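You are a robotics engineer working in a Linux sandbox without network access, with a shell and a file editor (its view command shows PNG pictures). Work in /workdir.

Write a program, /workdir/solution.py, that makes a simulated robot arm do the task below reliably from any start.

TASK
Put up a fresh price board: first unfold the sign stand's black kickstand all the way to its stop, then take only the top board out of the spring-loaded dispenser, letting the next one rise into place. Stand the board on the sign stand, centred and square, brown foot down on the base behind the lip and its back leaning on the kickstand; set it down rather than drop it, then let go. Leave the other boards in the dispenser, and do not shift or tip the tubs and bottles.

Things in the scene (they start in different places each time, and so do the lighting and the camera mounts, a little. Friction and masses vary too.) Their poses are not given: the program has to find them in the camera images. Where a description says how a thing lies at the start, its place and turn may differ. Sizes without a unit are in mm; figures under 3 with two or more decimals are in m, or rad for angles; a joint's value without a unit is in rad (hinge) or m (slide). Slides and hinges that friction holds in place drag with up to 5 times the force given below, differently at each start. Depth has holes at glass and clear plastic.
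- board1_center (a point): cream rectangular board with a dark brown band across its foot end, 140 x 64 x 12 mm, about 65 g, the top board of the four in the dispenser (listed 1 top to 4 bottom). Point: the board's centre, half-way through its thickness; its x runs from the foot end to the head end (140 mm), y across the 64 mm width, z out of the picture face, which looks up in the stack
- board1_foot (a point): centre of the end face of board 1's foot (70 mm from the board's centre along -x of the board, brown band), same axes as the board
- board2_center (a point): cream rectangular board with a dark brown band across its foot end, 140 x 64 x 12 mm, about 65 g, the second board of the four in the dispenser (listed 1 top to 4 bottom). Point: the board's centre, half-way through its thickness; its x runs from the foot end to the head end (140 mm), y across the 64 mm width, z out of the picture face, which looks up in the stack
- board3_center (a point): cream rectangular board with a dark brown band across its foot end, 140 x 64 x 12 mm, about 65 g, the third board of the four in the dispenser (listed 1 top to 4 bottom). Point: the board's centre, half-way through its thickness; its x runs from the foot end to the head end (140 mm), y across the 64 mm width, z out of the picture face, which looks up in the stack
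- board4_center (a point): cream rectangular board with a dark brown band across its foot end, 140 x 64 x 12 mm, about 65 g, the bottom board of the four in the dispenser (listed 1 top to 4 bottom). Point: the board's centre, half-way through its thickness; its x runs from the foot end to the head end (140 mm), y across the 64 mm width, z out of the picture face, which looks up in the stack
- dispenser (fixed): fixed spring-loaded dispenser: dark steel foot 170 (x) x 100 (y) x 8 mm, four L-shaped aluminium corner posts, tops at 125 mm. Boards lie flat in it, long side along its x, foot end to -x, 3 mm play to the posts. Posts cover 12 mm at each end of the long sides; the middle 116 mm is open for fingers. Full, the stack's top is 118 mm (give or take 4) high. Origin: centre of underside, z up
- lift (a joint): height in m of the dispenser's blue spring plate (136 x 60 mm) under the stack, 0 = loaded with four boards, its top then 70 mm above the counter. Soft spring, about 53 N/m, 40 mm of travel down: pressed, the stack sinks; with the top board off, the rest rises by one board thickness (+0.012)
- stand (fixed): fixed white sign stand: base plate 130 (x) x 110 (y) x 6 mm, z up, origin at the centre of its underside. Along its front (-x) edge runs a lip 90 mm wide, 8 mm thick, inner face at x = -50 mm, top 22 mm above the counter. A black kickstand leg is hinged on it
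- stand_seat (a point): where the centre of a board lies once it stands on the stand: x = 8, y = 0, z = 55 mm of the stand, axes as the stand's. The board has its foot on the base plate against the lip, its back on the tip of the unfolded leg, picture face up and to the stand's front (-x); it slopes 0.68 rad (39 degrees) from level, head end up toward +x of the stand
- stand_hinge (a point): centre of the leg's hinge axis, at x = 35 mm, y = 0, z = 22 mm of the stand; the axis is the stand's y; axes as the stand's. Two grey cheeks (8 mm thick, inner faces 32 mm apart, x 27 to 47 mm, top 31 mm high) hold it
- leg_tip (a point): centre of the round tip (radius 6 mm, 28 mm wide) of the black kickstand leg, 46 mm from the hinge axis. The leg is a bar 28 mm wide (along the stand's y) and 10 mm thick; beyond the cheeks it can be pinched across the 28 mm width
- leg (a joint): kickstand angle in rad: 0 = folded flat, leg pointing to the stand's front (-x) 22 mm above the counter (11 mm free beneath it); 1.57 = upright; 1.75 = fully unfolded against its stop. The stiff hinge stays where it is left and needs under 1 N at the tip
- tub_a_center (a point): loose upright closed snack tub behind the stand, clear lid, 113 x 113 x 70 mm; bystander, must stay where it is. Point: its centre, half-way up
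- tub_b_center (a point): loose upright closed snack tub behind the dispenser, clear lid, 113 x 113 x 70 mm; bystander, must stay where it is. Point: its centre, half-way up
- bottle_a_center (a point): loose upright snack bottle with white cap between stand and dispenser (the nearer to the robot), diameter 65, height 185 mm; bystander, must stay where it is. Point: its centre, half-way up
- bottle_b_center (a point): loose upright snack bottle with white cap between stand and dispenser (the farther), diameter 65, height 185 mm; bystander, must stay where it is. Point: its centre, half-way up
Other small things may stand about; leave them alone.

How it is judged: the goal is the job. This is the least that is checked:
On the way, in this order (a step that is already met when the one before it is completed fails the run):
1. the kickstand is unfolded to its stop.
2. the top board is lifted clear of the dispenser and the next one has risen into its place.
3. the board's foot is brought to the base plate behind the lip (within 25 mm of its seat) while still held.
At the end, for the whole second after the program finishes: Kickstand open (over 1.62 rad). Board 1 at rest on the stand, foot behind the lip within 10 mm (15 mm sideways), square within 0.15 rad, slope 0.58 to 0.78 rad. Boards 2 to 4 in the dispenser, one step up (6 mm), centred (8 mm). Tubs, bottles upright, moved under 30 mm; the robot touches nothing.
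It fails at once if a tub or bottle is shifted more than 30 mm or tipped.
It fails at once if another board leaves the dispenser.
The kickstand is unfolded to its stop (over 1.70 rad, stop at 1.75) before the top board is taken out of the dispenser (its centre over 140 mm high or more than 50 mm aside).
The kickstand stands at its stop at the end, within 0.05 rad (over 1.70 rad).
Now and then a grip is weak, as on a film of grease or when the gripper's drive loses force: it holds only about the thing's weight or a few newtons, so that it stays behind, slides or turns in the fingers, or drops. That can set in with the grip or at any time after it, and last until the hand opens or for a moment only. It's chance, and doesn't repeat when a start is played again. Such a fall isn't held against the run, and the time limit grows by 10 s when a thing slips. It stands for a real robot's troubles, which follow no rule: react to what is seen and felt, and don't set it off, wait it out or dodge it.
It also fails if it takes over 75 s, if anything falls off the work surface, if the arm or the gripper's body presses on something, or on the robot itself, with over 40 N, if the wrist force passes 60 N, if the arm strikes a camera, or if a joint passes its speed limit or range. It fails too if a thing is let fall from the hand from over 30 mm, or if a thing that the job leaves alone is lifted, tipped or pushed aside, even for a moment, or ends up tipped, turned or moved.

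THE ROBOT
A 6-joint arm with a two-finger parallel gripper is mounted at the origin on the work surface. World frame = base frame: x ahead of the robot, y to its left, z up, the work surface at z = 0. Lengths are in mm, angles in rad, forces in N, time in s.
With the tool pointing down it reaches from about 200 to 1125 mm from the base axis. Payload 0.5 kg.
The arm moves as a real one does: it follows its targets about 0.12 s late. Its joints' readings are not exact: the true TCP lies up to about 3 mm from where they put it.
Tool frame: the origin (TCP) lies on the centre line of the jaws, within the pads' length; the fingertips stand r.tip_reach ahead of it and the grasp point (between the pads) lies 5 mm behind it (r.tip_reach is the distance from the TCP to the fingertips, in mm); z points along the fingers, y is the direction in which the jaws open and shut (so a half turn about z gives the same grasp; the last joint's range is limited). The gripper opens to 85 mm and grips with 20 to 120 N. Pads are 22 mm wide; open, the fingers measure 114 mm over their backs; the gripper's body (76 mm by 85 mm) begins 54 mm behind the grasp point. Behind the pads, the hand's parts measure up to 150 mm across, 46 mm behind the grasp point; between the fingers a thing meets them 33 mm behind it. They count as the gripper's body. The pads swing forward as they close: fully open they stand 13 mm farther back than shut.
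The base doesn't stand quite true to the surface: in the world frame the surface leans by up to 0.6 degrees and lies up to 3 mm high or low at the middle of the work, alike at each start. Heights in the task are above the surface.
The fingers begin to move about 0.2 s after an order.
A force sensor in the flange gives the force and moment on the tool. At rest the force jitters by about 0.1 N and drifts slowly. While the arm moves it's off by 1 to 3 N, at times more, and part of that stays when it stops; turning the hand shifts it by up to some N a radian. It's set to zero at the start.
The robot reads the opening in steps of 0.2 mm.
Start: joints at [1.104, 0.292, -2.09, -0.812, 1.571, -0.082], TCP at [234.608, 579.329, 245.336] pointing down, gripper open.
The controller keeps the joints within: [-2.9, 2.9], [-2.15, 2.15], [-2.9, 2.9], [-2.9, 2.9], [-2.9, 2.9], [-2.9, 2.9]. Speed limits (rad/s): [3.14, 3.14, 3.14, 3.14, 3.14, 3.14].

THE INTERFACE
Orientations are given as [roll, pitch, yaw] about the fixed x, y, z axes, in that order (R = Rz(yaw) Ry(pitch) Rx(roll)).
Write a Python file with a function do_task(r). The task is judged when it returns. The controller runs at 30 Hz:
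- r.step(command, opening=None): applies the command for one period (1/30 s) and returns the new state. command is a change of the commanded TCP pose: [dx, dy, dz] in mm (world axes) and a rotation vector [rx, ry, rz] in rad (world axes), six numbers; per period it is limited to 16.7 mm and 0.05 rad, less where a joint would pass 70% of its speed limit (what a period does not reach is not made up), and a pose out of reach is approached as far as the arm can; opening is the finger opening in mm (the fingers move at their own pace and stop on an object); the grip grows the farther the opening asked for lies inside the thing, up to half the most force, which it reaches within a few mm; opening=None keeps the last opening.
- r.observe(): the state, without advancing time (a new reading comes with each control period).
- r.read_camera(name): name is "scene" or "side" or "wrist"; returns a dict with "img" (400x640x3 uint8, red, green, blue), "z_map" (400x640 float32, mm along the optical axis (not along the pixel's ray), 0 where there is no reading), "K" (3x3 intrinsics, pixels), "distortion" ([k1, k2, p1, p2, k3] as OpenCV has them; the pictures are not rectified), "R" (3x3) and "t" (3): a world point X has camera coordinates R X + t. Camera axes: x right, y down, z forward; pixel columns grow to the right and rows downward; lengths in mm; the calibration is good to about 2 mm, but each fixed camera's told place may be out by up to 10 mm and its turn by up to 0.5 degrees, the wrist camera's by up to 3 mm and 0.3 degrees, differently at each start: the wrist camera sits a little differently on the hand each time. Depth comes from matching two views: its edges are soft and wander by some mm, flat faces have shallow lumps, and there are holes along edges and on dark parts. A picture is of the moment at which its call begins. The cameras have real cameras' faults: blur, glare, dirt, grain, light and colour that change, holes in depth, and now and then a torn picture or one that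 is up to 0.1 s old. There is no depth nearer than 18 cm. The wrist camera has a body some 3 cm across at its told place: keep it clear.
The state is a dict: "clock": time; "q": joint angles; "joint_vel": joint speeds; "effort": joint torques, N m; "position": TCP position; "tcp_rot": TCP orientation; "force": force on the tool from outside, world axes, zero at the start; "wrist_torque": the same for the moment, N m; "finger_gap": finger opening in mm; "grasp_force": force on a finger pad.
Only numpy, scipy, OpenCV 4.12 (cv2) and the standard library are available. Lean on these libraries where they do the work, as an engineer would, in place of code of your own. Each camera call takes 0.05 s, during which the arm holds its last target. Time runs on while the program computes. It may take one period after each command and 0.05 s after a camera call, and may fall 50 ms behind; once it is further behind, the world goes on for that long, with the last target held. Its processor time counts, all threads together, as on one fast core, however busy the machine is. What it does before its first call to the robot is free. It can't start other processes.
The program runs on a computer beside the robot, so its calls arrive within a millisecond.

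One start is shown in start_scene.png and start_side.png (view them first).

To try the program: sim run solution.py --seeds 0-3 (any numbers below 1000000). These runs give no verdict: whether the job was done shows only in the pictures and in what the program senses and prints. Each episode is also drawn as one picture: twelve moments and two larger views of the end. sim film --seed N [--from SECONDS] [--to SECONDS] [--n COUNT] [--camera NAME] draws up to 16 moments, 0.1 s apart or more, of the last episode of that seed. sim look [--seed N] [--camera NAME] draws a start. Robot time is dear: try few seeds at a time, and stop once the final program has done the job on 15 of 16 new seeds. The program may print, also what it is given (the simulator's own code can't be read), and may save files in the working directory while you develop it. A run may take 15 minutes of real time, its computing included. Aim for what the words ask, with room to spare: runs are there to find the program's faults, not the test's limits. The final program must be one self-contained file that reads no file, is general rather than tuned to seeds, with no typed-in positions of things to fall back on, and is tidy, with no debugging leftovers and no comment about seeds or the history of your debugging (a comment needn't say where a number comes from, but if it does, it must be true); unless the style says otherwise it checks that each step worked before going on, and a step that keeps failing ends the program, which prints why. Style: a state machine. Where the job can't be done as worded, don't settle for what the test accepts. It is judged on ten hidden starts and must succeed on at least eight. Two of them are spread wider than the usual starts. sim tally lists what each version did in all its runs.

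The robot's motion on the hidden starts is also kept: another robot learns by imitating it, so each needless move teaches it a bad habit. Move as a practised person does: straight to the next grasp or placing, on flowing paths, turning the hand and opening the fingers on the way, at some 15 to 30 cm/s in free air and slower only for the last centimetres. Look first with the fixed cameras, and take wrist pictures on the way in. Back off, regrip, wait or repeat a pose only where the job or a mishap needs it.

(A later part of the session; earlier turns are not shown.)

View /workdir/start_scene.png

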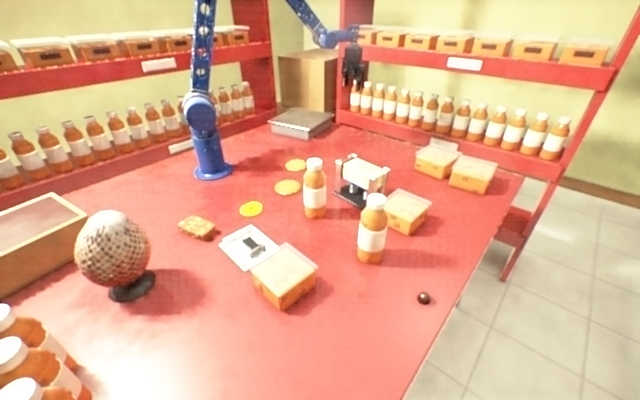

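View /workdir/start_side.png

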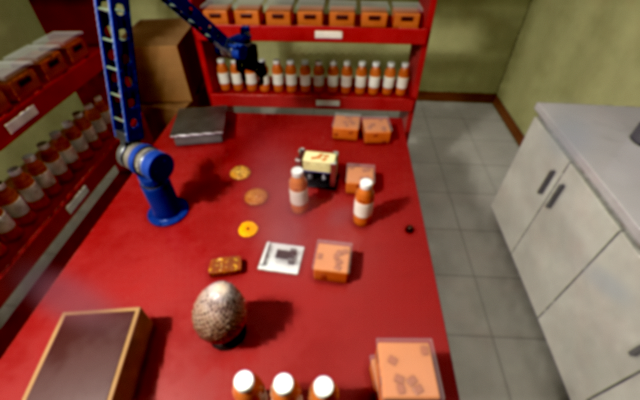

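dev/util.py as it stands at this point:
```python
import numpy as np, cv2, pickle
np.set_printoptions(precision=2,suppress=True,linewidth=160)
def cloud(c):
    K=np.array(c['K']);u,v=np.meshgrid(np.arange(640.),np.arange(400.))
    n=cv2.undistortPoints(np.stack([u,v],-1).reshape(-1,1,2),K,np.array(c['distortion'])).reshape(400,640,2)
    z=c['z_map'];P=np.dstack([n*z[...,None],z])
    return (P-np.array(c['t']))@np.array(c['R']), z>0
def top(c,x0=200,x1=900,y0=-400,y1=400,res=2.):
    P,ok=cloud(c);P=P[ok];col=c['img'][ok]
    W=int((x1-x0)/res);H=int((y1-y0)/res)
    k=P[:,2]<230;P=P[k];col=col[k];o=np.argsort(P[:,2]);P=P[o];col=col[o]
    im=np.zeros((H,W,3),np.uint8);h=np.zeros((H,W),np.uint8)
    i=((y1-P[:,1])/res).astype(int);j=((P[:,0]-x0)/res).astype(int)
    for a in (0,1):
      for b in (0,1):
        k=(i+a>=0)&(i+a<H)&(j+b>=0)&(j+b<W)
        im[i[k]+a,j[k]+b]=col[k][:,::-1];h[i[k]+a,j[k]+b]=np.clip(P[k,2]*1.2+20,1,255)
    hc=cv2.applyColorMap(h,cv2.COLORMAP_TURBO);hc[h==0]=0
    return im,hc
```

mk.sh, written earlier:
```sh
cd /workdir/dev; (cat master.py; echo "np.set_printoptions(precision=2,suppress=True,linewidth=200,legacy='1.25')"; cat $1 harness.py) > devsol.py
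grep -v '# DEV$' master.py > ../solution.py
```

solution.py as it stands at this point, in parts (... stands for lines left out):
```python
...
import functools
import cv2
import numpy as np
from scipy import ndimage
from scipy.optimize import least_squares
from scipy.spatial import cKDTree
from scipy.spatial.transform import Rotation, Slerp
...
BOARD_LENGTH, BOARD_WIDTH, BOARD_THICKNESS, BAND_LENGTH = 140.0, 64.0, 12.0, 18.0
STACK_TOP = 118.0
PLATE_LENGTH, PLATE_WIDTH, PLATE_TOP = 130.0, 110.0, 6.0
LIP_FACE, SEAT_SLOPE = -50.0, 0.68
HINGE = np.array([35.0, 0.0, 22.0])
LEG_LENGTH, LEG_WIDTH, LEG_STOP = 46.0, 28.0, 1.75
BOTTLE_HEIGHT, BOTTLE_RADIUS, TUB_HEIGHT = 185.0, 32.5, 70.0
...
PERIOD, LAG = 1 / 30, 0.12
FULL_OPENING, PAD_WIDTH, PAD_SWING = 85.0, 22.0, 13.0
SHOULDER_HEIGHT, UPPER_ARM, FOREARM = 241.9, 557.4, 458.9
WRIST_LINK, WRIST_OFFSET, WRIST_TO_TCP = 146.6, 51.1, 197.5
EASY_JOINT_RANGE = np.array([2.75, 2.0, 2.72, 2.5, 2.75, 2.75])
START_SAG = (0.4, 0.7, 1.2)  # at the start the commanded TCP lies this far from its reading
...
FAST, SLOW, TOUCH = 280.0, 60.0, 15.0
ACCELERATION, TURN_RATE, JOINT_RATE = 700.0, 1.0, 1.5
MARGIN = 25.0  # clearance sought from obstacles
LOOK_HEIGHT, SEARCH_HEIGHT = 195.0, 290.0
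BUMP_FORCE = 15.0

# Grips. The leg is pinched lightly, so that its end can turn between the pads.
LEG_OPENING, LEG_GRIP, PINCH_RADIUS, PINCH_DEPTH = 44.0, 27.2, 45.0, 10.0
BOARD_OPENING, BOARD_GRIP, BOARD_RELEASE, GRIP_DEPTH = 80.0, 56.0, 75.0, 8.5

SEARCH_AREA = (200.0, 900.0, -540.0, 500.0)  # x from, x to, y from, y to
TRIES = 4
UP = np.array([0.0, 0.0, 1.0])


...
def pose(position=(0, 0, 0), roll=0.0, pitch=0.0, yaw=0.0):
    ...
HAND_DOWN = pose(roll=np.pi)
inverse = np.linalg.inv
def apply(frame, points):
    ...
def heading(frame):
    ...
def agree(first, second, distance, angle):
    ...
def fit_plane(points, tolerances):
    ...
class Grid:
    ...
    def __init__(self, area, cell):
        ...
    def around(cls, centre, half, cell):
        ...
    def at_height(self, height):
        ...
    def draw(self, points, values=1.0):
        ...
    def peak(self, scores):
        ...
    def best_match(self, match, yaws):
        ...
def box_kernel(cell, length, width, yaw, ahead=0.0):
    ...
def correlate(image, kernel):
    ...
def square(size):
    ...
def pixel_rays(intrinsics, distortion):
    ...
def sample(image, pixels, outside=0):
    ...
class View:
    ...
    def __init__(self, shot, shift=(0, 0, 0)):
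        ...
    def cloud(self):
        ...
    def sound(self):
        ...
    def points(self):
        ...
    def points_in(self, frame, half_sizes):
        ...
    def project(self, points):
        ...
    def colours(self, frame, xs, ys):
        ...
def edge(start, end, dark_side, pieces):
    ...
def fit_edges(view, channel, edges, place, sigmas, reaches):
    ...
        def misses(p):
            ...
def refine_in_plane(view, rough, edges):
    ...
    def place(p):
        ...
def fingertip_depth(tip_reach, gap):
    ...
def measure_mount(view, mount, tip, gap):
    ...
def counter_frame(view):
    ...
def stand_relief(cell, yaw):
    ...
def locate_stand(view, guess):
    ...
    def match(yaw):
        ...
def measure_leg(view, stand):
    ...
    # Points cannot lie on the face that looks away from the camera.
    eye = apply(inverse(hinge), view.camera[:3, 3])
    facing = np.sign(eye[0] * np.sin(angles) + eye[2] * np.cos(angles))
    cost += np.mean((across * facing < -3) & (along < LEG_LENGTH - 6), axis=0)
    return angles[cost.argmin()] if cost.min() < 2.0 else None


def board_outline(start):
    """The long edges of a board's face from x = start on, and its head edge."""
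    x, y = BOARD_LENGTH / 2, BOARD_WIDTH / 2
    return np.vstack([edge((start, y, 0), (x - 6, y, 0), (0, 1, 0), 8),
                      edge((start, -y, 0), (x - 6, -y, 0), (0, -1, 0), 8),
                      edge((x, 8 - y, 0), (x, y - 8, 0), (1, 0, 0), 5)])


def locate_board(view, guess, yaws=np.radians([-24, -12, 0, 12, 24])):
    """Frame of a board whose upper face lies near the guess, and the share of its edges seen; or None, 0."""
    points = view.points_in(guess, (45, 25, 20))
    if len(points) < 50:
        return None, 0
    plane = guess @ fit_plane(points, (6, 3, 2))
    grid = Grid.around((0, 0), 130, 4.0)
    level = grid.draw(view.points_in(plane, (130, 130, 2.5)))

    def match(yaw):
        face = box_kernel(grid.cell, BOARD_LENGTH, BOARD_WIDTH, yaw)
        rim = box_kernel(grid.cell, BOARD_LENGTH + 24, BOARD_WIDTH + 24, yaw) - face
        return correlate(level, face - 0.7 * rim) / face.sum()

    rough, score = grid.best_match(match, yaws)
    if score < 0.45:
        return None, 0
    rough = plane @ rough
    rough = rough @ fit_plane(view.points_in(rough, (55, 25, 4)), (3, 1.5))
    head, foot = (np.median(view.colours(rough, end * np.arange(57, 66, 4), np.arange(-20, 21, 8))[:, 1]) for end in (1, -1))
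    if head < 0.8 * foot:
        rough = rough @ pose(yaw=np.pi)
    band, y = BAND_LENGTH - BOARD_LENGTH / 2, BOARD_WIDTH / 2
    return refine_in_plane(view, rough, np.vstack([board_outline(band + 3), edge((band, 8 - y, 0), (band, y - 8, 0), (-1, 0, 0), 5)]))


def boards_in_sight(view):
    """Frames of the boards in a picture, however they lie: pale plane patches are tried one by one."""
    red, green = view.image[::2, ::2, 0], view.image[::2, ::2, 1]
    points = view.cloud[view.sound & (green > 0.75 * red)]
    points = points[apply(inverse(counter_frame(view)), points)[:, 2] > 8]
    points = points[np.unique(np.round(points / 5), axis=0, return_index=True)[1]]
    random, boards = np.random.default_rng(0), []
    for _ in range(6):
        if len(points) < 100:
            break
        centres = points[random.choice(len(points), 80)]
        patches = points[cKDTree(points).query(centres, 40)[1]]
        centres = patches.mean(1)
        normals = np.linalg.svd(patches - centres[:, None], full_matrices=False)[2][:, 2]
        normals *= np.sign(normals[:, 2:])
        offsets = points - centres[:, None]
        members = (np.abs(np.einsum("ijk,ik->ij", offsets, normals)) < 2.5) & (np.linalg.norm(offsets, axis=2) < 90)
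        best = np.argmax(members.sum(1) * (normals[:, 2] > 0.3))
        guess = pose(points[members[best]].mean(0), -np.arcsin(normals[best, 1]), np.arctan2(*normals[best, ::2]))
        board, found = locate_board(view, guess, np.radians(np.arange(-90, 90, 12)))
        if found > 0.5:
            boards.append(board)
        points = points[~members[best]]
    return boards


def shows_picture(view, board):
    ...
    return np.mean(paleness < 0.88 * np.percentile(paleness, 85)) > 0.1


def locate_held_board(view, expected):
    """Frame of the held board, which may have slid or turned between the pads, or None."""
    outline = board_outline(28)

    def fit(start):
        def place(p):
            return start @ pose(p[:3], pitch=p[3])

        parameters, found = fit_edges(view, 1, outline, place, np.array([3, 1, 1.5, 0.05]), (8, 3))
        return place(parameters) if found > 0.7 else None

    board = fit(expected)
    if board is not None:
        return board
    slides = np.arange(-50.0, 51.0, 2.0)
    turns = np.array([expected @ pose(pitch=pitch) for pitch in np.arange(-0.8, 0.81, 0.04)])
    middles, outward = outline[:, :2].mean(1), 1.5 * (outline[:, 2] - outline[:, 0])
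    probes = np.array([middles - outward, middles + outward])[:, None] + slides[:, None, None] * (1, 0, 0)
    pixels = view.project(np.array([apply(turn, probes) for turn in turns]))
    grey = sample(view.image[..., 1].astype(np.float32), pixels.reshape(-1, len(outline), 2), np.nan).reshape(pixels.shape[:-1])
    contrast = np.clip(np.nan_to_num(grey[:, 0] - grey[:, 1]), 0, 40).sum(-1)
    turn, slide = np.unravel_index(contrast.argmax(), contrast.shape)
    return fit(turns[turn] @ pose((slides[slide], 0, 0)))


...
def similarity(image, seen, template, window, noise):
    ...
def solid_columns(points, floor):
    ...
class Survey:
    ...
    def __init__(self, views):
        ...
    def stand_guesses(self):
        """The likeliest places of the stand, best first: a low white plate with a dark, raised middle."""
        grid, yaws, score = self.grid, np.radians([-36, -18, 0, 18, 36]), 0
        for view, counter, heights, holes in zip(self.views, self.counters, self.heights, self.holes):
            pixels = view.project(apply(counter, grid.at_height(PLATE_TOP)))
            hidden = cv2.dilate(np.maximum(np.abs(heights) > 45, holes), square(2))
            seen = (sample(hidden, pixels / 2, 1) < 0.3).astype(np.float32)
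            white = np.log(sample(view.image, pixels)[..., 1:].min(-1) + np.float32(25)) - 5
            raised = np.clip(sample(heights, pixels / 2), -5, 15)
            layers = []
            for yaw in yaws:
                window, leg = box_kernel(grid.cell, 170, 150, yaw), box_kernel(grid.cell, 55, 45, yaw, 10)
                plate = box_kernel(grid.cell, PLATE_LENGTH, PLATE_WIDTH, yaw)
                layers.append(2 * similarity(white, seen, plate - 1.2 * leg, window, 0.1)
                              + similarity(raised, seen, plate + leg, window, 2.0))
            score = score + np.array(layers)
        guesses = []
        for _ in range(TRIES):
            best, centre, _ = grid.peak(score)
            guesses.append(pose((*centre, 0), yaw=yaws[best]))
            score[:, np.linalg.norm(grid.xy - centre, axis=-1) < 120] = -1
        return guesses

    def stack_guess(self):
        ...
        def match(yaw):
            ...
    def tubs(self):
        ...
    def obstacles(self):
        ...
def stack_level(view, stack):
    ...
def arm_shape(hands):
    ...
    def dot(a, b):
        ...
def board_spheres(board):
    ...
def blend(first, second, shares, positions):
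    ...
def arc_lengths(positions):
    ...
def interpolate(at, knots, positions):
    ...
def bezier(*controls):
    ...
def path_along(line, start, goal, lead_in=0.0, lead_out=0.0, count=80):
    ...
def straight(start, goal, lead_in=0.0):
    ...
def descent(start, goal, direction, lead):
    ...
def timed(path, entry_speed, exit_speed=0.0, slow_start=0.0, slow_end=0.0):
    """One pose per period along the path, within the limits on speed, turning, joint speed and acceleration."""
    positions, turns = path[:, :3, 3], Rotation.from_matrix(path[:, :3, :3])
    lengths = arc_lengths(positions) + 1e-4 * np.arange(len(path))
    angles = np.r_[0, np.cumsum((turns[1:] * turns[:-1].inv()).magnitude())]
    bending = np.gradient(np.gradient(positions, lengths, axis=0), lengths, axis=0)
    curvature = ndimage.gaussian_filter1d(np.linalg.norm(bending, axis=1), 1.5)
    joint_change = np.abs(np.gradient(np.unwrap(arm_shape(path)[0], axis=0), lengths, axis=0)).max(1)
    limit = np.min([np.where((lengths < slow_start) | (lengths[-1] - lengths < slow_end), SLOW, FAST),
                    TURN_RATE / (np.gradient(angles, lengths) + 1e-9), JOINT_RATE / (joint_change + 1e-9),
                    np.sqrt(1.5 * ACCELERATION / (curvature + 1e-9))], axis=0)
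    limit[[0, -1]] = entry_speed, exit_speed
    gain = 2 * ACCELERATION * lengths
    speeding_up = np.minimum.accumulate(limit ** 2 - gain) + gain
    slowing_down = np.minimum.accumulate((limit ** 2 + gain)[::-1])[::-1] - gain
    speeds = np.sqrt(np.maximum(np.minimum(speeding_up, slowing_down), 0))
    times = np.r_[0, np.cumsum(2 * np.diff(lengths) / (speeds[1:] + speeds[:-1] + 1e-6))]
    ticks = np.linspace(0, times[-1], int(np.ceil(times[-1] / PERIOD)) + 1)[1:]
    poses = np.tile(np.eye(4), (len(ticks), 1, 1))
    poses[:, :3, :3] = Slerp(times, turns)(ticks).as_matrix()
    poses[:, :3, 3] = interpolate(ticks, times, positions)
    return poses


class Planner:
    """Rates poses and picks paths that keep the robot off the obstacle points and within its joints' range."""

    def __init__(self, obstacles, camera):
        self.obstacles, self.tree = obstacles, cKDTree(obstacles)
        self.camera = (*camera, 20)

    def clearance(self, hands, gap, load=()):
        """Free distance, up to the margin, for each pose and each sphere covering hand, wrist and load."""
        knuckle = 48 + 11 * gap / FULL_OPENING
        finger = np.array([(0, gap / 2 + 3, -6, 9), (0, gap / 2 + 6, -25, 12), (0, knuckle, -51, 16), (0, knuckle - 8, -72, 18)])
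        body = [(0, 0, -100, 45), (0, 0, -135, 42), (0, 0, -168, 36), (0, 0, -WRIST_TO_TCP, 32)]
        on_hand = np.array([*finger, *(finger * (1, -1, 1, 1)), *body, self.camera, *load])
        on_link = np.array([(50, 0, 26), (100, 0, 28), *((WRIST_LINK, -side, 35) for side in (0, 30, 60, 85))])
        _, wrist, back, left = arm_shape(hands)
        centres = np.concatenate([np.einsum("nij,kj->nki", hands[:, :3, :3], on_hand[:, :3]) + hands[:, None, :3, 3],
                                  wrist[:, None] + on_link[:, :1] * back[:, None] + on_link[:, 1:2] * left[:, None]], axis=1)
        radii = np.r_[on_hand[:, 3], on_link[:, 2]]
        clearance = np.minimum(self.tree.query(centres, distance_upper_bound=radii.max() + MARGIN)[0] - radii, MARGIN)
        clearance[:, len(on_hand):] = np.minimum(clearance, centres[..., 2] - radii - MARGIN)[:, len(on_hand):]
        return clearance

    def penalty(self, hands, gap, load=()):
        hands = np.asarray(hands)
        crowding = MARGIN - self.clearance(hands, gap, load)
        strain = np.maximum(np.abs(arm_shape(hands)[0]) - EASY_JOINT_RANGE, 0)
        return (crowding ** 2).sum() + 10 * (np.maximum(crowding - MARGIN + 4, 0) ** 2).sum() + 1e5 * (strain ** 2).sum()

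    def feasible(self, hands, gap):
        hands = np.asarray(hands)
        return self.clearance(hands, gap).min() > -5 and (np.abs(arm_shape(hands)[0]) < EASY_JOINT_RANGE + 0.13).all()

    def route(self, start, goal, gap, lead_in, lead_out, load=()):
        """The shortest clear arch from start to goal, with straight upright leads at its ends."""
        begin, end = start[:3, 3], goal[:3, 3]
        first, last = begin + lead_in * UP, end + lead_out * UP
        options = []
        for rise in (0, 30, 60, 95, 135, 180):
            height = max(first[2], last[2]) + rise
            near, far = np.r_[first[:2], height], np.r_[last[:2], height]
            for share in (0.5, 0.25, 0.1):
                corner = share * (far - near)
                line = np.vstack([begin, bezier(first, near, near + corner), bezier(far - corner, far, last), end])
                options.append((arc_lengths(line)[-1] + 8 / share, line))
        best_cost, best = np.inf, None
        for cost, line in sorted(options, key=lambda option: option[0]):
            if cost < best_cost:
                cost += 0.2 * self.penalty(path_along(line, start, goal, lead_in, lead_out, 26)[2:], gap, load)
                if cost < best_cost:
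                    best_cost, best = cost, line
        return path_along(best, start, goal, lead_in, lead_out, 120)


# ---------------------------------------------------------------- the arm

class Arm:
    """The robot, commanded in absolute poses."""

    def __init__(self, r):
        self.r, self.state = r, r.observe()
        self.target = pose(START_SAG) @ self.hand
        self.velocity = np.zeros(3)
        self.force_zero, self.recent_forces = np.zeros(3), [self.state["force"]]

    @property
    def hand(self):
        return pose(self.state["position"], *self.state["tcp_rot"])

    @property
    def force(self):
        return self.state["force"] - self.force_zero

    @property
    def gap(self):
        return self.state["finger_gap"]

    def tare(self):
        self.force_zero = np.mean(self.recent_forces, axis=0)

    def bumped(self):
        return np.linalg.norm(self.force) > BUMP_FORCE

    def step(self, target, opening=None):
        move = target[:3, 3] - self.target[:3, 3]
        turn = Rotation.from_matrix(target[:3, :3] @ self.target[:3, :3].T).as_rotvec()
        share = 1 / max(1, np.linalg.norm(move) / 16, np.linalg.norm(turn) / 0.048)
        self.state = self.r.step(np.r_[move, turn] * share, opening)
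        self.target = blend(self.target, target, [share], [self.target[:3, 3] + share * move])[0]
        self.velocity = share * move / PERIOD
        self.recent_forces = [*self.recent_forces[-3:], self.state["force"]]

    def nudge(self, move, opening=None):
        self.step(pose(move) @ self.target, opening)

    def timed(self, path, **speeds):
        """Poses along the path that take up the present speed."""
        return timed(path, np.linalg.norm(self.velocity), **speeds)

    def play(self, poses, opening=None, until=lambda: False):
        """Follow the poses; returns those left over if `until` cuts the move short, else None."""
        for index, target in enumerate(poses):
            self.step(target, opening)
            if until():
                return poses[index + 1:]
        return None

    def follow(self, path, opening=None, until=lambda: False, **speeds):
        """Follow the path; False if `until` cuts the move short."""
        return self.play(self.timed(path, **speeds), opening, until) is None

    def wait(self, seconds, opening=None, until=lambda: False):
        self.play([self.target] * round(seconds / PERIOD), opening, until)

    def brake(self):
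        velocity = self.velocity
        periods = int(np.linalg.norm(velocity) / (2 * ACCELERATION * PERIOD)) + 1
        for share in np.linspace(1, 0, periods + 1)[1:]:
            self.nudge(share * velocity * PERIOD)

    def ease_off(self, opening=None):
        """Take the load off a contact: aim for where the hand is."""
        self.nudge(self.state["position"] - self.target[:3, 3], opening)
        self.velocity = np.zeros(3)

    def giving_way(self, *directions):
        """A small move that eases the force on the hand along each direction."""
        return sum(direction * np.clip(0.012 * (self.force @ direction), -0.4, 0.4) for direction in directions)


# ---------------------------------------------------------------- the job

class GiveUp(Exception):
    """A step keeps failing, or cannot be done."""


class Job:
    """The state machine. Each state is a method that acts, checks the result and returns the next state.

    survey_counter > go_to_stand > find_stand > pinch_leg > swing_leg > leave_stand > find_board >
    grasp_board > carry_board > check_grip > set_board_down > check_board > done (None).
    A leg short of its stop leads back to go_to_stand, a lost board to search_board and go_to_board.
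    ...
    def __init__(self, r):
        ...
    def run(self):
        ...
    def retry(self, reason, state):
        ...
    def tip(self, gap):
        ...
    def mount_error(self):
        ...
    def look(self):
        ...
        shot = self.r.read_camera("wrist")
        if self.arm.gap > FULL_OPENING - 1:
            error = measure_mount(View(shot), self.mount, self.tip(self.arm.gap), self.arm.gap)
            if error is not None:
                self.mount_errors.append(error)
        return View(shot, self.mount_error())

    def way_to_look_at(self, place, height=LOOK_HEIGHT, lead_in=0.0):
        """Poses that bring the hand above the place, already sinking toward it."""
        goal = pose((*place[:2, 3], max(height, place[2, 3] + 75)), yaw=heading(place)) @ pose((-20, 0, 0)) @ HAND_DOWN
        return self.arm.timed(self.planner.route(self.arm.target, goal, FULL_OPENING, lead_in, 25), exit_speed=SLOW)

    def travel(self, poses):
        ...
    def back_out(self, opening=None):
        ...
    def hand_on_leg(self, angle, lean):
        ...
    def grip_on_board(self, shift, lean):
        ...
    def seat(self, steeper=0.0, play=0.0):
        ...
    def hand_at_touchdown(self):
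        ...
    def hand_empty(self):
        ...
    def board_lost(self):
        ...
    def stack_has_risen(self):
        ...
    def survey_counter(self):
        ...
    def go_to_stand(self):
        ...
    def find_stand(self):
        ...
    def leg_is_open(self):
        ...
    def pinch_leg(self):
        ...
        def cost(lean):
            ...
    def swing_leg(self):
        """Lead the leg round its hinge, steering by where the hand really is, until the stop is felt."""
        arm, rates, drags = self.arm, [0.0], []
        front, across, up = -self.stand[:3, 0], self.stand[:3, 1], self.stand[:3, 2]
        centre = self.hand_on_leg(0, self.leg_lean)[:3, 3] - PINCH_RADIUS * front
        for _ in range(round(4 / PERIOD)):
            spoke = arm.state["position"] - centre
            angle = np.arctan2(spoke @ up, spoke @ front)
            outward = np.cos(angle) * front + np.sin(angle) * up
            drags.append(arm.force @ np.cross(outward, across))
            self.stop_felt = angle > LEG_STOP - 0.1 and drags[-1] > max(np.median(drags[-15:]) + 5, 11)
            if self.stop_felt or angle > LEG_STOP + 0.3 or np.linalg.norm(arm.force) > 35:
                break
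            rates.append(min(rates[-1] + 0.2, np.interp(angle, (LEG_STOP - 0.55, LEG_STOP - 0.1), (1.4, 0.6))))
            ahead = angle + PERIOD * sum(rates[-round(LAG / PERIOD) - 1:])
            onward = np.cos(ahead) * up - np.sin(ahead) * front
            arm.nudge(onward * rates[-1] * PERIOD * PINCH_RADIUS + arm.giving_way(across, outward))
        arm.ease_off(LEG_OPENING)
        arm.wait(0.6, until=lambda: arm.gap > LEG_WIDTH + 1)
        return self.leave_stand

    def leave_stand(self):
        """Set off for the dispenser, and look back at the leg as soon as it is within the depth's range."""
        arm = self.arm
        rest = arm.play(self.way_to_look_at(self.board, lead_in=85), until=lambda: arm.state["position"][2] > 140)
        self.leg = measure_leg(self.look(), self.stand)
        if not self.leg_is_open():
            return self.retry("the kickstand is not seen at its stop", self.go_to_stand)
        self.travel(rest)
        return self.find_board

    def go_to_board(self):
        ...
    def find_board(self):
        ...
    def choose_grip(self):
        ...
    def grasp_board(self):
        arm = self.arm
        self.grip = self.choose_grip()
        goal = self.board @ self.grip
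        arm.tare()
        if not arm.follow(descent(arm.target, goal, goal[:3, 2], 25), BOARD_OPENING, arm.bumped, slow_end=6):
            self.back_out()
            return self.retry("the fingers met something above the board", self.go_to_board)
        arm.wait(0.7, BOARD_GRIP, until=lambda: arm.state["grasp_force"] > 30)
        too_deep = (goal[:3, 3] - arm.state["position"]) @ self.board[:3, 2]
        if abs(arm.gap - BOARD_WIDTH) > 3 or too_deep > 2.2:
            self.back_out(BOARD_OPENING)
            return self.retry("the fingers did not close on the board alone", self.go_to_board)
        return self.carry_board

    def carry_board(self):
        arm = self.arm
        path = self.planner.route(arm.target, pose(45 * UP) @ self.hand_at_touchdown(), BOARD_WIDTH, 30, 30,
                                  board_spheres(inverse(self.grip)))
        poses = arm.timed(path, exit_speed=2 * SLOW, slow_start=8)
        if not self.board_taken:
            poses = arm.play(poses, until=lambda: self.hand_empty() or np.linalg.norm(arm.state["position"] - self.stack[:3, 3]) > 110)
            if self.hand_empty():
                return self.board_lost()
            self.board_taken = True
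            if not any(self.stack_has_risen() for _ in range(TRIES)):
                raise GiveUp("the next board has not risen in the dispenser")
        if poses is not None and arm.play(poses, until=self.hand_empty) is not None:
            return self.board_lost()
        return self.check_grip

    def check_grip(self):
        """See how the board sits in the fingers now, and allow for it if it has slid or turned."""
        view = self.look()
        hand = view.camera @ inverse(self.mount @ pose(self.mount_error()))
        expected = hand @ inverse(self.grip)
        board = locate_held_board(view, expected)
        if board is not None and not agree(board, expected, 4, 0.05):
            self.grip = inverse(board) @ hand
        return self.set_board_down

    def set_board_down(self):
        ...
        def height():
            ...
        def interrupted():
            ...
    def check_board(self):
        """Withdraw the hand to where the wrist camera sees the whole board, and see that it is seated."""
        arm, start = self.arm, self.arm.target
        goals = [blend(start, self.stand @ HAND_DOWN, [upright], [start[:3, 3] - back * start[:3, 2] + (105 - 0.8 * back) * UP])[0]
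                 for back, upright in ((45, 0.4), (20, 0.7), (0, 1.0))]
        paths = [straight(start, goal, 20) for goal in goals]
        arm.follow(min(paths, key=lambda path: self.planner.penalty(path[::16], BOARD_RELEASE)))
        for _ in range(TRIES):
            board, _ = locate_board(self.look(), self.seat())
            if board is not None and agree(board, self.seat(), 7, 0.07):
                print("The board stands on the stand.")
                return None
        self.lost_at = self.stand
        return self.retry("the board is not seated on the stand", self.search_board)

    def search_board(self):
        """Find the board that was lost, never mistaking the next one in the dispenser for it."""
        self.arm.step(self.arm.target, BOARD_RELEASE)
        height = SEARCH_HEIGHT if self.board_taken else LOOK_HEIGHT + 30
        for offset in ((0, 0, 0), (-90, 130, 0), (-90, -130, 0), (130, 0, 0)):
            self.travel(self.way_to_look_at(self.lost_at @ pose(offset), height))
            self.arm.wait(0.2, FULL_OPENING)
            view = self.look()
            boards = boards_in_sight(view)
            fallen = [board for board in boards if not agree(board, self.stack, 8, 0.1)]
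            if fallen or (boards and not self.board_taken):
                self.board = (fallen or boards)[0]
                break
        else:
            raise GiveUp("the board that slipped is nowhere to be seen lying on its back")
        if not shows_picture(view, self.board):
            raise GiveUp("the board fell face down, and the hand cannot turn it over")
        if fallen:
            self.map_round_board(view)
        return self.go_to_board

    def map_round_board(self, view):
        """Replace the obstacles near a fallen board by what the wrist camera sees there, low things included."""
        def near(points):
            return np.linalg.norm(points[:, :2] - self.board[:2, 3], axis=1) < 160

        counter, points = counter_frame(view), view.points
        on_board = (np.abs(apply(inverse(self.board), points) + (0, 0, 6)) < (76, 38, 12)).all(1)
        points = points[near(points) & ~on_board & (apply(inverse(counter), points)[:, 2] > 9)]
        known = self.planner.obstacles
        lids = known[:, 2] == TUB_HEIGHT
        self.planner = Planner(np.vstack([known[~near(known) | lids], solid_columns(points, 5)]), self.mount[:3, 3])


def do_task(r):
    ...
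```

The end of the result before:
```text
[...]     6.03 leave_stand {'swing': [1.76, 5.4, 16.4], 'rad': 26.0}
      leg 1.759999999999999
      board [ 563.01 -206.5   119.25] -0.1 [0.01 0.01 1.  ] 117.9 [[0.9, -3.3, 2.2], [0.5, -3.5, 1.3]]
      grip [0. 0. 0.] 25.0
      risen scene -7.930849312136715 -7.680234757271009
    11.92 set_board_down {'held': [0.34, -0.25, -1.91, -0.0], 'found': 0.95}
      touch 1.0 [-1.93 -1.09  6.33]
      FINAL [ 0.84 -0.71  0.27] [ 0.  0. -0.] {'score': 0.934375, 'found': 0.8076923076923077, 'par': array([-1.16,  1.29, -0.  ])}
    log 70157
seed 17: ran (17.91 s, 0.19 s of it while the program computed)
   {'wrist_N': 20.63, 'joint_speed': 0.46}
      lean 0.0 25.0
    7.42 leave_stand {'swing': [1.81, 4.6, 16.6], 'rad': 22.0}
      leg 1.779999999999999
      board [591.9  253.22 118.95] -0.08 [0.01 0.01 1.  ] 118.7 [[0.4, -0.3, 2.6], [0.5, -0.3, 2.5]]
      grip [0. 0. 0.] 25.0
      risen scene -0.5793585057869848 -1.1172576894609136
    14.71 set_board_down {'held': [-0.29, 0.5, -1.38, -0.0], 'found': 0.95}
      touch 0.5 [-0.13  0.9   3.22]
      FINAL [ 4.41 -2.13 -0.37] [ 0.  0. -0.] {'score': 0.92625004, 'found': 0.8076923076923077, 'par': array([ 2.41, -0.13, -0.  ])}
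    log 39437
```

```bash
cd /workdir/dev; python3 - <<'E'
s=open('master.py').read()
def rep(a,b):
    global s
    assert s.count(a)==1,(s.count(a),a)
    s=s.replace(a,b)
rep('''def board_outline(start):
    """The long edges of a board's face from x = start on, and its head edge."""
    x, y = BOARD_LENGTH / 2, BOARD_WIDTH / 2
''','''def board_outline(view, board, start):
    """The long edges of a board's face from x = start on, and the edge of its head that the camera sees outermost."""
    x, y = BOARD_LENGTH / 2, BOARD_WIDTH / 2
    z = -BOARD_THICKNESS if apply(inverse(board), view.camera[:3, 3])[0] > x else 0
''')
rep("edge((x, 8 - y, 0), (x, y - 8, 0), (1, 0, 0), 5)])","edge((x, 8 - y, z), (x, y - 8, z), (1, 0, 0), 5)])")
rep('''    return refine_in_plane(view, rough, np.vstack([board_outline(band + 3), edge((band, 8 - y, 0), (band, y - 8, 0), (-1, 0, 0), 5)]))
''','''    band_edge = edge((band, 8 - y, 0), (band, y - 8, 0), (-1, 0, 0), 5)
    return refine_in_plane(view, rough, np.vstack([board_outline(view, rough, band + 3), band_edge]))
''')
rep('''    outline = board_outline(28)

    def fit(start):''','''    def fit(start):''')
rep("fit_edges(view, 1, outline, place, np.array([3, 1, 1.5, 0.05]), (8, 3))","fit_edges(view, 1, board_outline(view, start, 28), place, np.array([3, 1, 1.5, 0.05]), (8, 3))")
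rep("    slides = np.arange(-50.0, 51.0, 2.0)\n","    outline, slides = board_outline(view, expected, 28), np.arange(-50.0, 51.0, 2.0)\n")
rep('''        best = np.argmax(members.sum(1) * (normals[:, 2] > 0.3))
''','''        best = np.argmax(members.sum(1) * (normals[:, 2] > 0.3))
        if members[best].sum() < 60:
            break
''')
rep("BOARD_OPENING, BOARD_GRIP, BOARD_RELEASE, GRIP_DEPTH = 80.0, 56.0, 75.0, 8.5","BOARD_OPENING, BOARD_GRIP, BOARD_LIGHT_GRIP, BOARD_RELEASE = 80.0, 56.0, 63.0, 75.0\nGRIP_DEPTH = 8.5  # of the fingertips below a board's face: well short of the board beneath")
rep("def way_to_look_at(self, place, height=LOOK_HEIGHT, lead_in=0.0):","def way_to_look_at(self, place, height=LOOK_HEIGHT, lead_in=0.0, lead_out=25.0):")
rep('''"""Poses that bring the hand above the place, already sinking toward it."""''','''"""Poses that bring the hand above the place, sinking toward it over the last `lead_out`."""''')
rep("return self.arm.timed(self.planner.route(self.arm.target, goal, FULL_OPENING, lead_in, 25), exit_speed=SLOW)",
"path = self.planner.route(self.arm.target, goal, FULL_OPENING, lead_in, lead_out)\n        return self.arm.timed(path, exit_speed=SLOW if lead_out else 0.0)")
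rep('''            if self.stop_felt or angle > LEG_STOP + 0.3 or np.linalg.norm(arm.force) > 35:
''','''            slipped_off = len(drags) > 5 and arm.state["grasp_force"] < 0.2
            if self.stop_felt or slipped_off or angle > LEG_STOP + 0.3 or np.linalg.norm(arm.force) > 35:
''')
rep('''self.retry("the kickstand is not seen at its stop", self.go_to_stand)''','''self.retry("the kickstand is not seen at its stop", self.go_to_stand if self.leg is None else self.pinch_leg)''')
rep('''        rest = arm.play(self.way_to_look_at(self.board, lead_in=85), until=lambda: arm.state["position"][2] > 140)
''','''        poses = self.way_to_look_at(self.board, lead_in=150 - arm.target[2, 3])
        rest = arm.play(poses, until=lambda: arm.state["position"][2] > 140)
''')
# grasp
a=s.index('        arm.wait(0.7, BOARD_GRIP');b=s.index("    def carry_board")
s=s[:a]+'''        return self.close_on_board

    def close_on_board(self):
        arm = self.arm
        arm.wait(0.7, BOARD_GRIP, until=lambda: arm.state["grasp_force"] > 30)
        too_deep = ((self.board @ self.grip)[:3, 3] - arm.state["position"]) @ self.board[:3, 2]
        print("  grasp", round(arm.gap, 1), round(arm.state["grasp_force"]), arm.state["position"] - (self.board @ self.grip)[:3, 3])  # DEV
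        if abs(arm.gap - BOARD_WIDTH) > 3 or too_deep > 2.2:
            self.back_out(BOARD_OPENING)
            return self.retry("the fingers did not close on the board alone", self.go_to_board)
        if arm.state["grasp_force"] < 15:
            arm.wait(0.6, BOARD_OPENING, until=lambda: arm.gap > BOARD_OPENING - 3)
            return self.retry("the grip on the board is weak", self.close_on_board)
        return self.carry_board

'''+s[b:]
rep('''            self.grip = inverse(board) @ hand
''','''            moved = inverse(board) @ hand
            if self.planner.feasible([self.seat() @ moved], BOARD_RELEASE):
                self.grip = moved
            else:
                # The hand cannot follow that turn: grip lightly, so that the stand turns the board back.
                pinch = apply(moved, (0, 0, self.tip(BOARD_WIDTH))) - apply(self.grip, (0, 0, self.tip(BOARD_WIDTH)))
                self.grip = pose(pinch) @ self.grip
                self.arm.wait(0.2, BOARD_LIGHT_GRIP)
''')
rep('''        for _ in range(TRIES):
            board, _ = locate_board(self.look(), self.seat())''','''        arm.wait(LAG)
        for _ in range(TRIES):
            board, _ = locate_board(self.look(), self.seat())''')
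rep("agree(board, self.seat(), 7, 0.07)","agree(board, self.seat(), 8, 0.07)")
a=s.index("    def search_board");b=s.index("    def map_round_board")
s=s[:a]+'''    def search_board(self):
        """Find the board that was lost, never mistaking the next one in the dispenser for it."""
        arm = self.arm
        over_stack = not self.board_taken and np.linalg.norm((self.lost_at - self.stack)[:2, 3]) < 30
        spots = [(self.lost_at @ pose((x, y, 0)), SEARCH_HEIGHT) for x, y in ((0, 0), (-90, 130), (-90, -130), (130, 0))]
        arm.step(arm.target, BOARD_RELEASE)
        for spot, height in [(self.stack, LOOK_HEIGHT + 25)] * over_stack + spots:
            self.travel(self.way_to_look_at(spot, height, lead_out=0))
            arm.wait(LAG, FULL_OPENING)
            view = self.look()
            boards = boards_in_sight(view)
            fallen = [board for board in boards if not agree(board, self.stack, 8, 0.1)]
            if fallen:
                self.board = fallen[0]
                if not shows_picture(view, self.board):
                    raise GiveUp("the board fell face down, and this program cannot turn it over")
                self.map_round_board(view)
                return self.go_to_board
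            if boards and spot is self.stack:
                self.board = boards[0]
                return self.grasp_board
        raise GiveUp("the board that slipped is nowhere to be seen, or stands on edge")

'''+s[b:]
rep("grasp_board > carry_board > check_grip > set_board_down > check_board > done (None).\n    A leg short of its stop leads back to go_to_stand,","grasp_board > close_on_board > carry_board > check_grip > set_board_down > check_board > done (None).\n    A leg short of its stop leads back to pinch_leg,")
rep('''print("  touch", round(height(), 1), arm.force)''','''print("  touch", round(height(), 1), arm.force, (arm.state["position"] - goal[:3, 3]) @ self.stand[:3, :3])''')
open('master.py','w').write(s)
E
python3 -c "
from util import *
import glob
for f in glob.glob('run_*.pkl'):
    log,pics=pickle.load(open(f,'rb'))
    for g in (27.2,56):
        F=np.array([s['grasp_force'] for c,o,s in log if o==g])[16:]
        print(F.min().round(),np.median(F).round(),end=' | ')
    print()
" | tr '\n' ' '
cat > inj2.py <<'E'

def _key(job): return int(abs([c for k,c,_ in job.r.pics if k=='scene'][0]['t'][0])*1000)%100000
_cg,_hl,_cb=Job.choose_grip,Job.hand_on_leg,Job.carry_board
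def choose_grip(self):
    g=_cg(self);k=_key(self)
    if self.lost_at is not None: return g
    return self.grip_on_board(*{57670:(0,0.6),59748:(20,0.45),17428:(10,0.3),70214:(0,-0.35)}[k])
def carry_board(self):
    if self.lost_at is None and _key(self) in (17428,70214): self.grip=self.grip_on_board(0,0)
    return _cb(self)
Job.choose_grip=choose_grip;Job.carry_board=carry_board
Job.hand_on_leg=lambda self,a,l:_hl(self,a,{57670:0.3,59748:-0.15}.get(_key(self),l))
E
sh mk.sh inj2.py; cd ..; sim run dev/devsol.py --seeds 6-9 | sed 's/peaks.*limit)://' | cut -c1-170
```

```text
16.0 17.0 | 67.0 67.0 |  15.0 16.0 | 68.0 68.0 |  0.0 15.0 | 67.0 68.0 |  15.0 17.0 | 67.0 67.0 |  17.0 17.0 | 68.0 68.0 |  16.0 17.0 | 0.0 65.0 |  16.0 17.0 | 67.0 67.0 |  15.0 17.0 | 68.0 68.0 |  14.0 16.0 | 68.0 68.0 |  15.0 17.0 | 0.0 68.0 |  15.0 17.0 | 69.0 69.0 |  15.0 16.0 | 68.0 68.0 |  seed 6: ran (22.74 s, 0.16 s of it while the program computed)
   {'wrist_N': 23.87, 'joint_speed': 0.42}
  printed:
    0.00 survey_counter {}
    0.00 go_to_stand {'sg': [3.81, 1.83, 1.77, 1.7]}
    3.71 find_stand {'clear': 25.0}
      stand [ 636.13 -149.67    1.56] -0.1 0.44
    3.71 pinch_leg {'score': 0.77, 'found': 1.0, 'par': [0.33, -1.65, 0.0], 'legcost': 0.58, 'n': 230.0}
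      lean 0.0 25.0
    5.03 swing_leg {}
    6.59 leave_stand {'swing': [1.73, 3.1, 11.7], 'rad': 24.0}
      leg 1.779999999999999
    8.84 find_board {'clear': 25.0, 'legcost': 0.59, 'n': 352.0}
      board [616.88 200.42 116.95] -0.07 [0.01 0.01 1.  ] 116.7 [[-0.9, -2.1, 2.0], [-1.0, -2.0, 1.8]]
    8.84 grasp_board {'score': 0.93, 'found': 1.0, 'par': [-1.26, 0.19, 0.03]}
      grip [0. 0. 0.] 25.0
    9.93 close_on_board {}
      grasp 60.5 64 [0.18 0.19 0.6 ]
    Trying again: the fingers did not close on the board alone.
    11.09 go_to_board {}
    12.29 find_board {'clear': 25.0}
      board [616.8  200.47 116.91] -0.07 [0.01 0.01 1.  ] 116.7 [[-0.9, -2.1, 2.0], [-1.0, -2.0, 1.8], [-1.0, -2.3, 1.9]]
    12.29 grasp_board {'score': 0.93, 'found': 1.0, 'par': [-2.08, 2.04, -0.0]}
      grip [0. 0. 0.] 25.0
    13.38 close_on_board {}
      grasp 60.3 64 [0.28 0.12 0.66]
    Trying again: the fingers did not close on the board alone.
    14.54 go_to_board {}
    15.74 find_board {'clear': 25.0}
      board [616.62 200.48 116.89] -0.07 [0.01 0.01 1.  ] 116.7 [[-0.9, -2.1, 2.0], [-1.0, -2.0, 1.8], [-1.0, -2.3, 1.9], [-1.0, -1.9, 2.1]]
    15.74 grasp_board {'score': 0.92, 'found': 1.0, 'par': [-2.18, 1.99, -0.0]}
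      grip [0. 0. 0.] 25.0
    16.82 close_on_board {}
      grasp 60.5 64 [0.27 0.13 0.64]
    Trying again: the fingers did not close on the board alone.
    17.99 go_to_board {}
    19.19 find_board {'clear': 25.0}
      board [616.88 200.94 116.84] -0.08 [0.01 0.01 1.  ] 116.7 [[-0.9, -2.1, 2.0], [-1.0, -2.0, 1.8], [-1.0, -2.3, 1.9], [-1.0, -1.9, 2.1], [-1.0, -2.1, 2.2]]
    19.19 grasp_board {'score': 0.92, 'found': 1.0, 'par': [-1.78, 2.48, -0.01]}
      grip [0. 0. 0.] 25.0
    20.27 close_on_board {}
      grasp 60.3 64 [0.27 0.15 0.66]
    Stopped: the fingers did not close on the board alone.
    log 57670
seed 7: ran (14.67 s, 0.15 s of it while the program computed)
   {'wrist_N': 24.78, 'joint_speed': 0.42}
  printed:
    0.00 survey_counter {}
    0.00 go_to_stand {'sg': [2.85, 1.74, 1.65, 1.57]}
    2.70 find_stand {'clear': 25.0}
      stand [582.33 153.81  -0.16] 0.19 0.43
    2.70 pinch_leg {'score': 0.8, 'found': 1.0, 'par': [-1.63, 0.16, -0.02], 'legcost': 0.56, 'n': 222.0}
      lean 0.0 20.0
    4.02 swing_leg {}
    5.75 leave_stand {'swing': [1.79, 4.3, 16.3], 'rad': 14.0}
      leg 1.749999999999999
    7.80 find_board {'clear': 25.0, 'legcost': 0.51, 'n': 151.0}
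      board [ 530.47 -112.29  117.95] -0.17 [0.01 0.01 1.  ] 116.7 [[0.8, -1.9, 1.0], [0.8, -1.8, 1.0]]
    7.80 grasp_board {'score': 0.93, 'found': 0.88, 'par': [-0.87, 1.84, -0.02]}
      grip [0. 0. 0.] 25.0
    8.82 close_on_board {}
      grasp 61.2 65 [0.31 0.03 0.5 ]
    9.18 carry_board {}
      risen scene 1.7359834327979229 1.624870707704659
    11.37 check_grip {'clear': 17.0}
    11.37 set_board_down {'held': [2.31, 1.69, -1.09, -0.02], 'found': 0.76}
      touch 1.0 [-2.85 -0.18  6.79] [0.61 0.68 1.02]
    12.35 check_board {}
      FINAL [ 1.33 -1.61  0.22] [-0.    0.   -0.01] {'score': 0.92017853, 'found': 0.7307692307692307, 'par': array([-0.67,  0.39, -0.01])}
    The board stands on the stand.
    log 59748
seed 8: ran (16.73 s, 0.15 s of it while the program computed)
   {'wrist_N': 28.03, 'joint_speed': 0.44}
  printed:
    0.00 survey_counter {}
    0.00 go_to_stand {'sg': [3.99, 2.25, 1.49, 1.48]}
    3.87 find_stand {'clear': 25.0}
      stand [ 581.32 -226.43    1.17] -0.08 0.36
    3.87 pinch_leg {'score': 0.78, 'found': 1.0, 'par': [1.24, 1.62, -0.03], 'legcost': 0.54, 'n': 222.0}
      lean 0.0 25.0
    5.18 swing_leg {}
    6.78 leave_stand {'swing': [1.77, 4.5, 11.4], 'rad': 22.0}
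      leg 1.759999999999999
    9.33 find_board {'clear': 25.0, 'legcost': 0.49, 'n': 165.0}
      board [520.26 213.39 117.7 ] 0.16 [0.01 0.01 1.  ] 118.1 [[1.0, -2.5, 0.4], [1.0, -2.4, 0.4]]
    9.33 grasp_board {'score': 0.92, 'found': 1.0, 'par': [-0.22, -0.14, 0.0]}
      grip [0. 0. 0.] 25.0
    10.18 close_on_board {}
      grasp 61.4 65 [0.27 0.26 0.38]
    10.55 carry_board {}
      risen scene -9.505765536553163 -9.96930359477058
    13.10 check_grip {'clear': 13.0}
      moved in hand [-10.58   0.05  -9.12] [-0.   -0.32  0.  ]
    13.10 set_board_down {'held': [0.11, 0.05, -7.32, -0.16], 'found': 1.0}
      touch -1.9 [-2.53  0.38  4.67] [ 0.2  -0.09 -1.9 ]
    14.42 check_board {}
      FINAL [ 0.12 -1.18  0.11] [ 0.  0. -0.] {'score': 0.920625, 'found': 0.9615384615384616, 'par': array([-1.88,  0.82, -0.  ])}
    The board stands on the stand.
    log 17428
seed 9: ran (15.57 s, 0.16 s of it while the program computed)
   {'wrist_N': 21.21, 'joint_speed': 0.47}
  printed:
    0.00 survey_counter {}
    0.00 go_to_stand {'sg': [2.82, 1.88, 1.66, 1.2]}
    2.24 find_stand {'clear': 25.0}
      stand [514.53 264.96  -0.21] 0.25 0.31
    2.24 pinch_leg {'score': 0.79, 'found': 1.0, 'par': [-1.16, 1.31, -0.01], 'legcost': 0.58, 'n': 212.0}
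      lean 0.0 25.0
    3.56 swing_leg {}
    5.19 leave_stand {'swing': [1.77, 3.6, 16.7], 'rad': 22.0}
      leg 1.749999999999999
    8.04 find_board {'clear': 25.0, 'legcost': 0.57, 'n': 146.0}
      board [ 590.08 -253.45  118.52] 0.19 [0.01 0.01 1.  ] 117.1 [[-1.3, -1.7, 0.9], [-1.3, -1.7, 0.9]]
    8.04 grasp_board {'score': 0.91, 'found': 0.77, 'par': [-0.24, -0.37, -0.02]}
      grip [0. 0. 0.] 25.0
    8.86 close_on_board {}
      grasp 61.4 65 [-0.89 -0.47 -0.19]
    9.22 carry_board {}
      risen scene -0.7574141283262961 -0.07855759010135444
    12.07 check_grip {'clear': 16.0}
      moved in hand [ 2.27 -0.52 -6.62] [0.   0.32 0.  ]
    12.32 set_board_down {'held': [-1.76, -0.52, -5.57, -0.0], 'found': 1.0}
      touch 3.9 [-1.4  -0.94  7.14] [ 0.33 -0.56  3.94]
    13.19 check_board {}
      FINAL [0.05 0.32 0.41] [-0.  0. -0.] {'score': 0.926875, 'found': 1.0, 'par': array([-1.95,  2.32, -0.  ])}
    The board stands on the stand.
    log 70214
seed 6 drawn, picture: /workdir/pics/film_60_6.png
seed 7 drawn, picture: /workdir/pics/film_60_7.png
seed 8 drawn, picture: /workdir/pics/film_60_8.png
seed 9 drawn, picture: /workdir/pics/film_60_9.png
4 run
Traceback (most recent call last):
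  File "<string>", line 8, in <module>
    print(F.min().round(),np.median(F).round(),end=' | ')
          ~~~~~^^
ValueError: zero-size array to reduction operation minimum which has no identity
```

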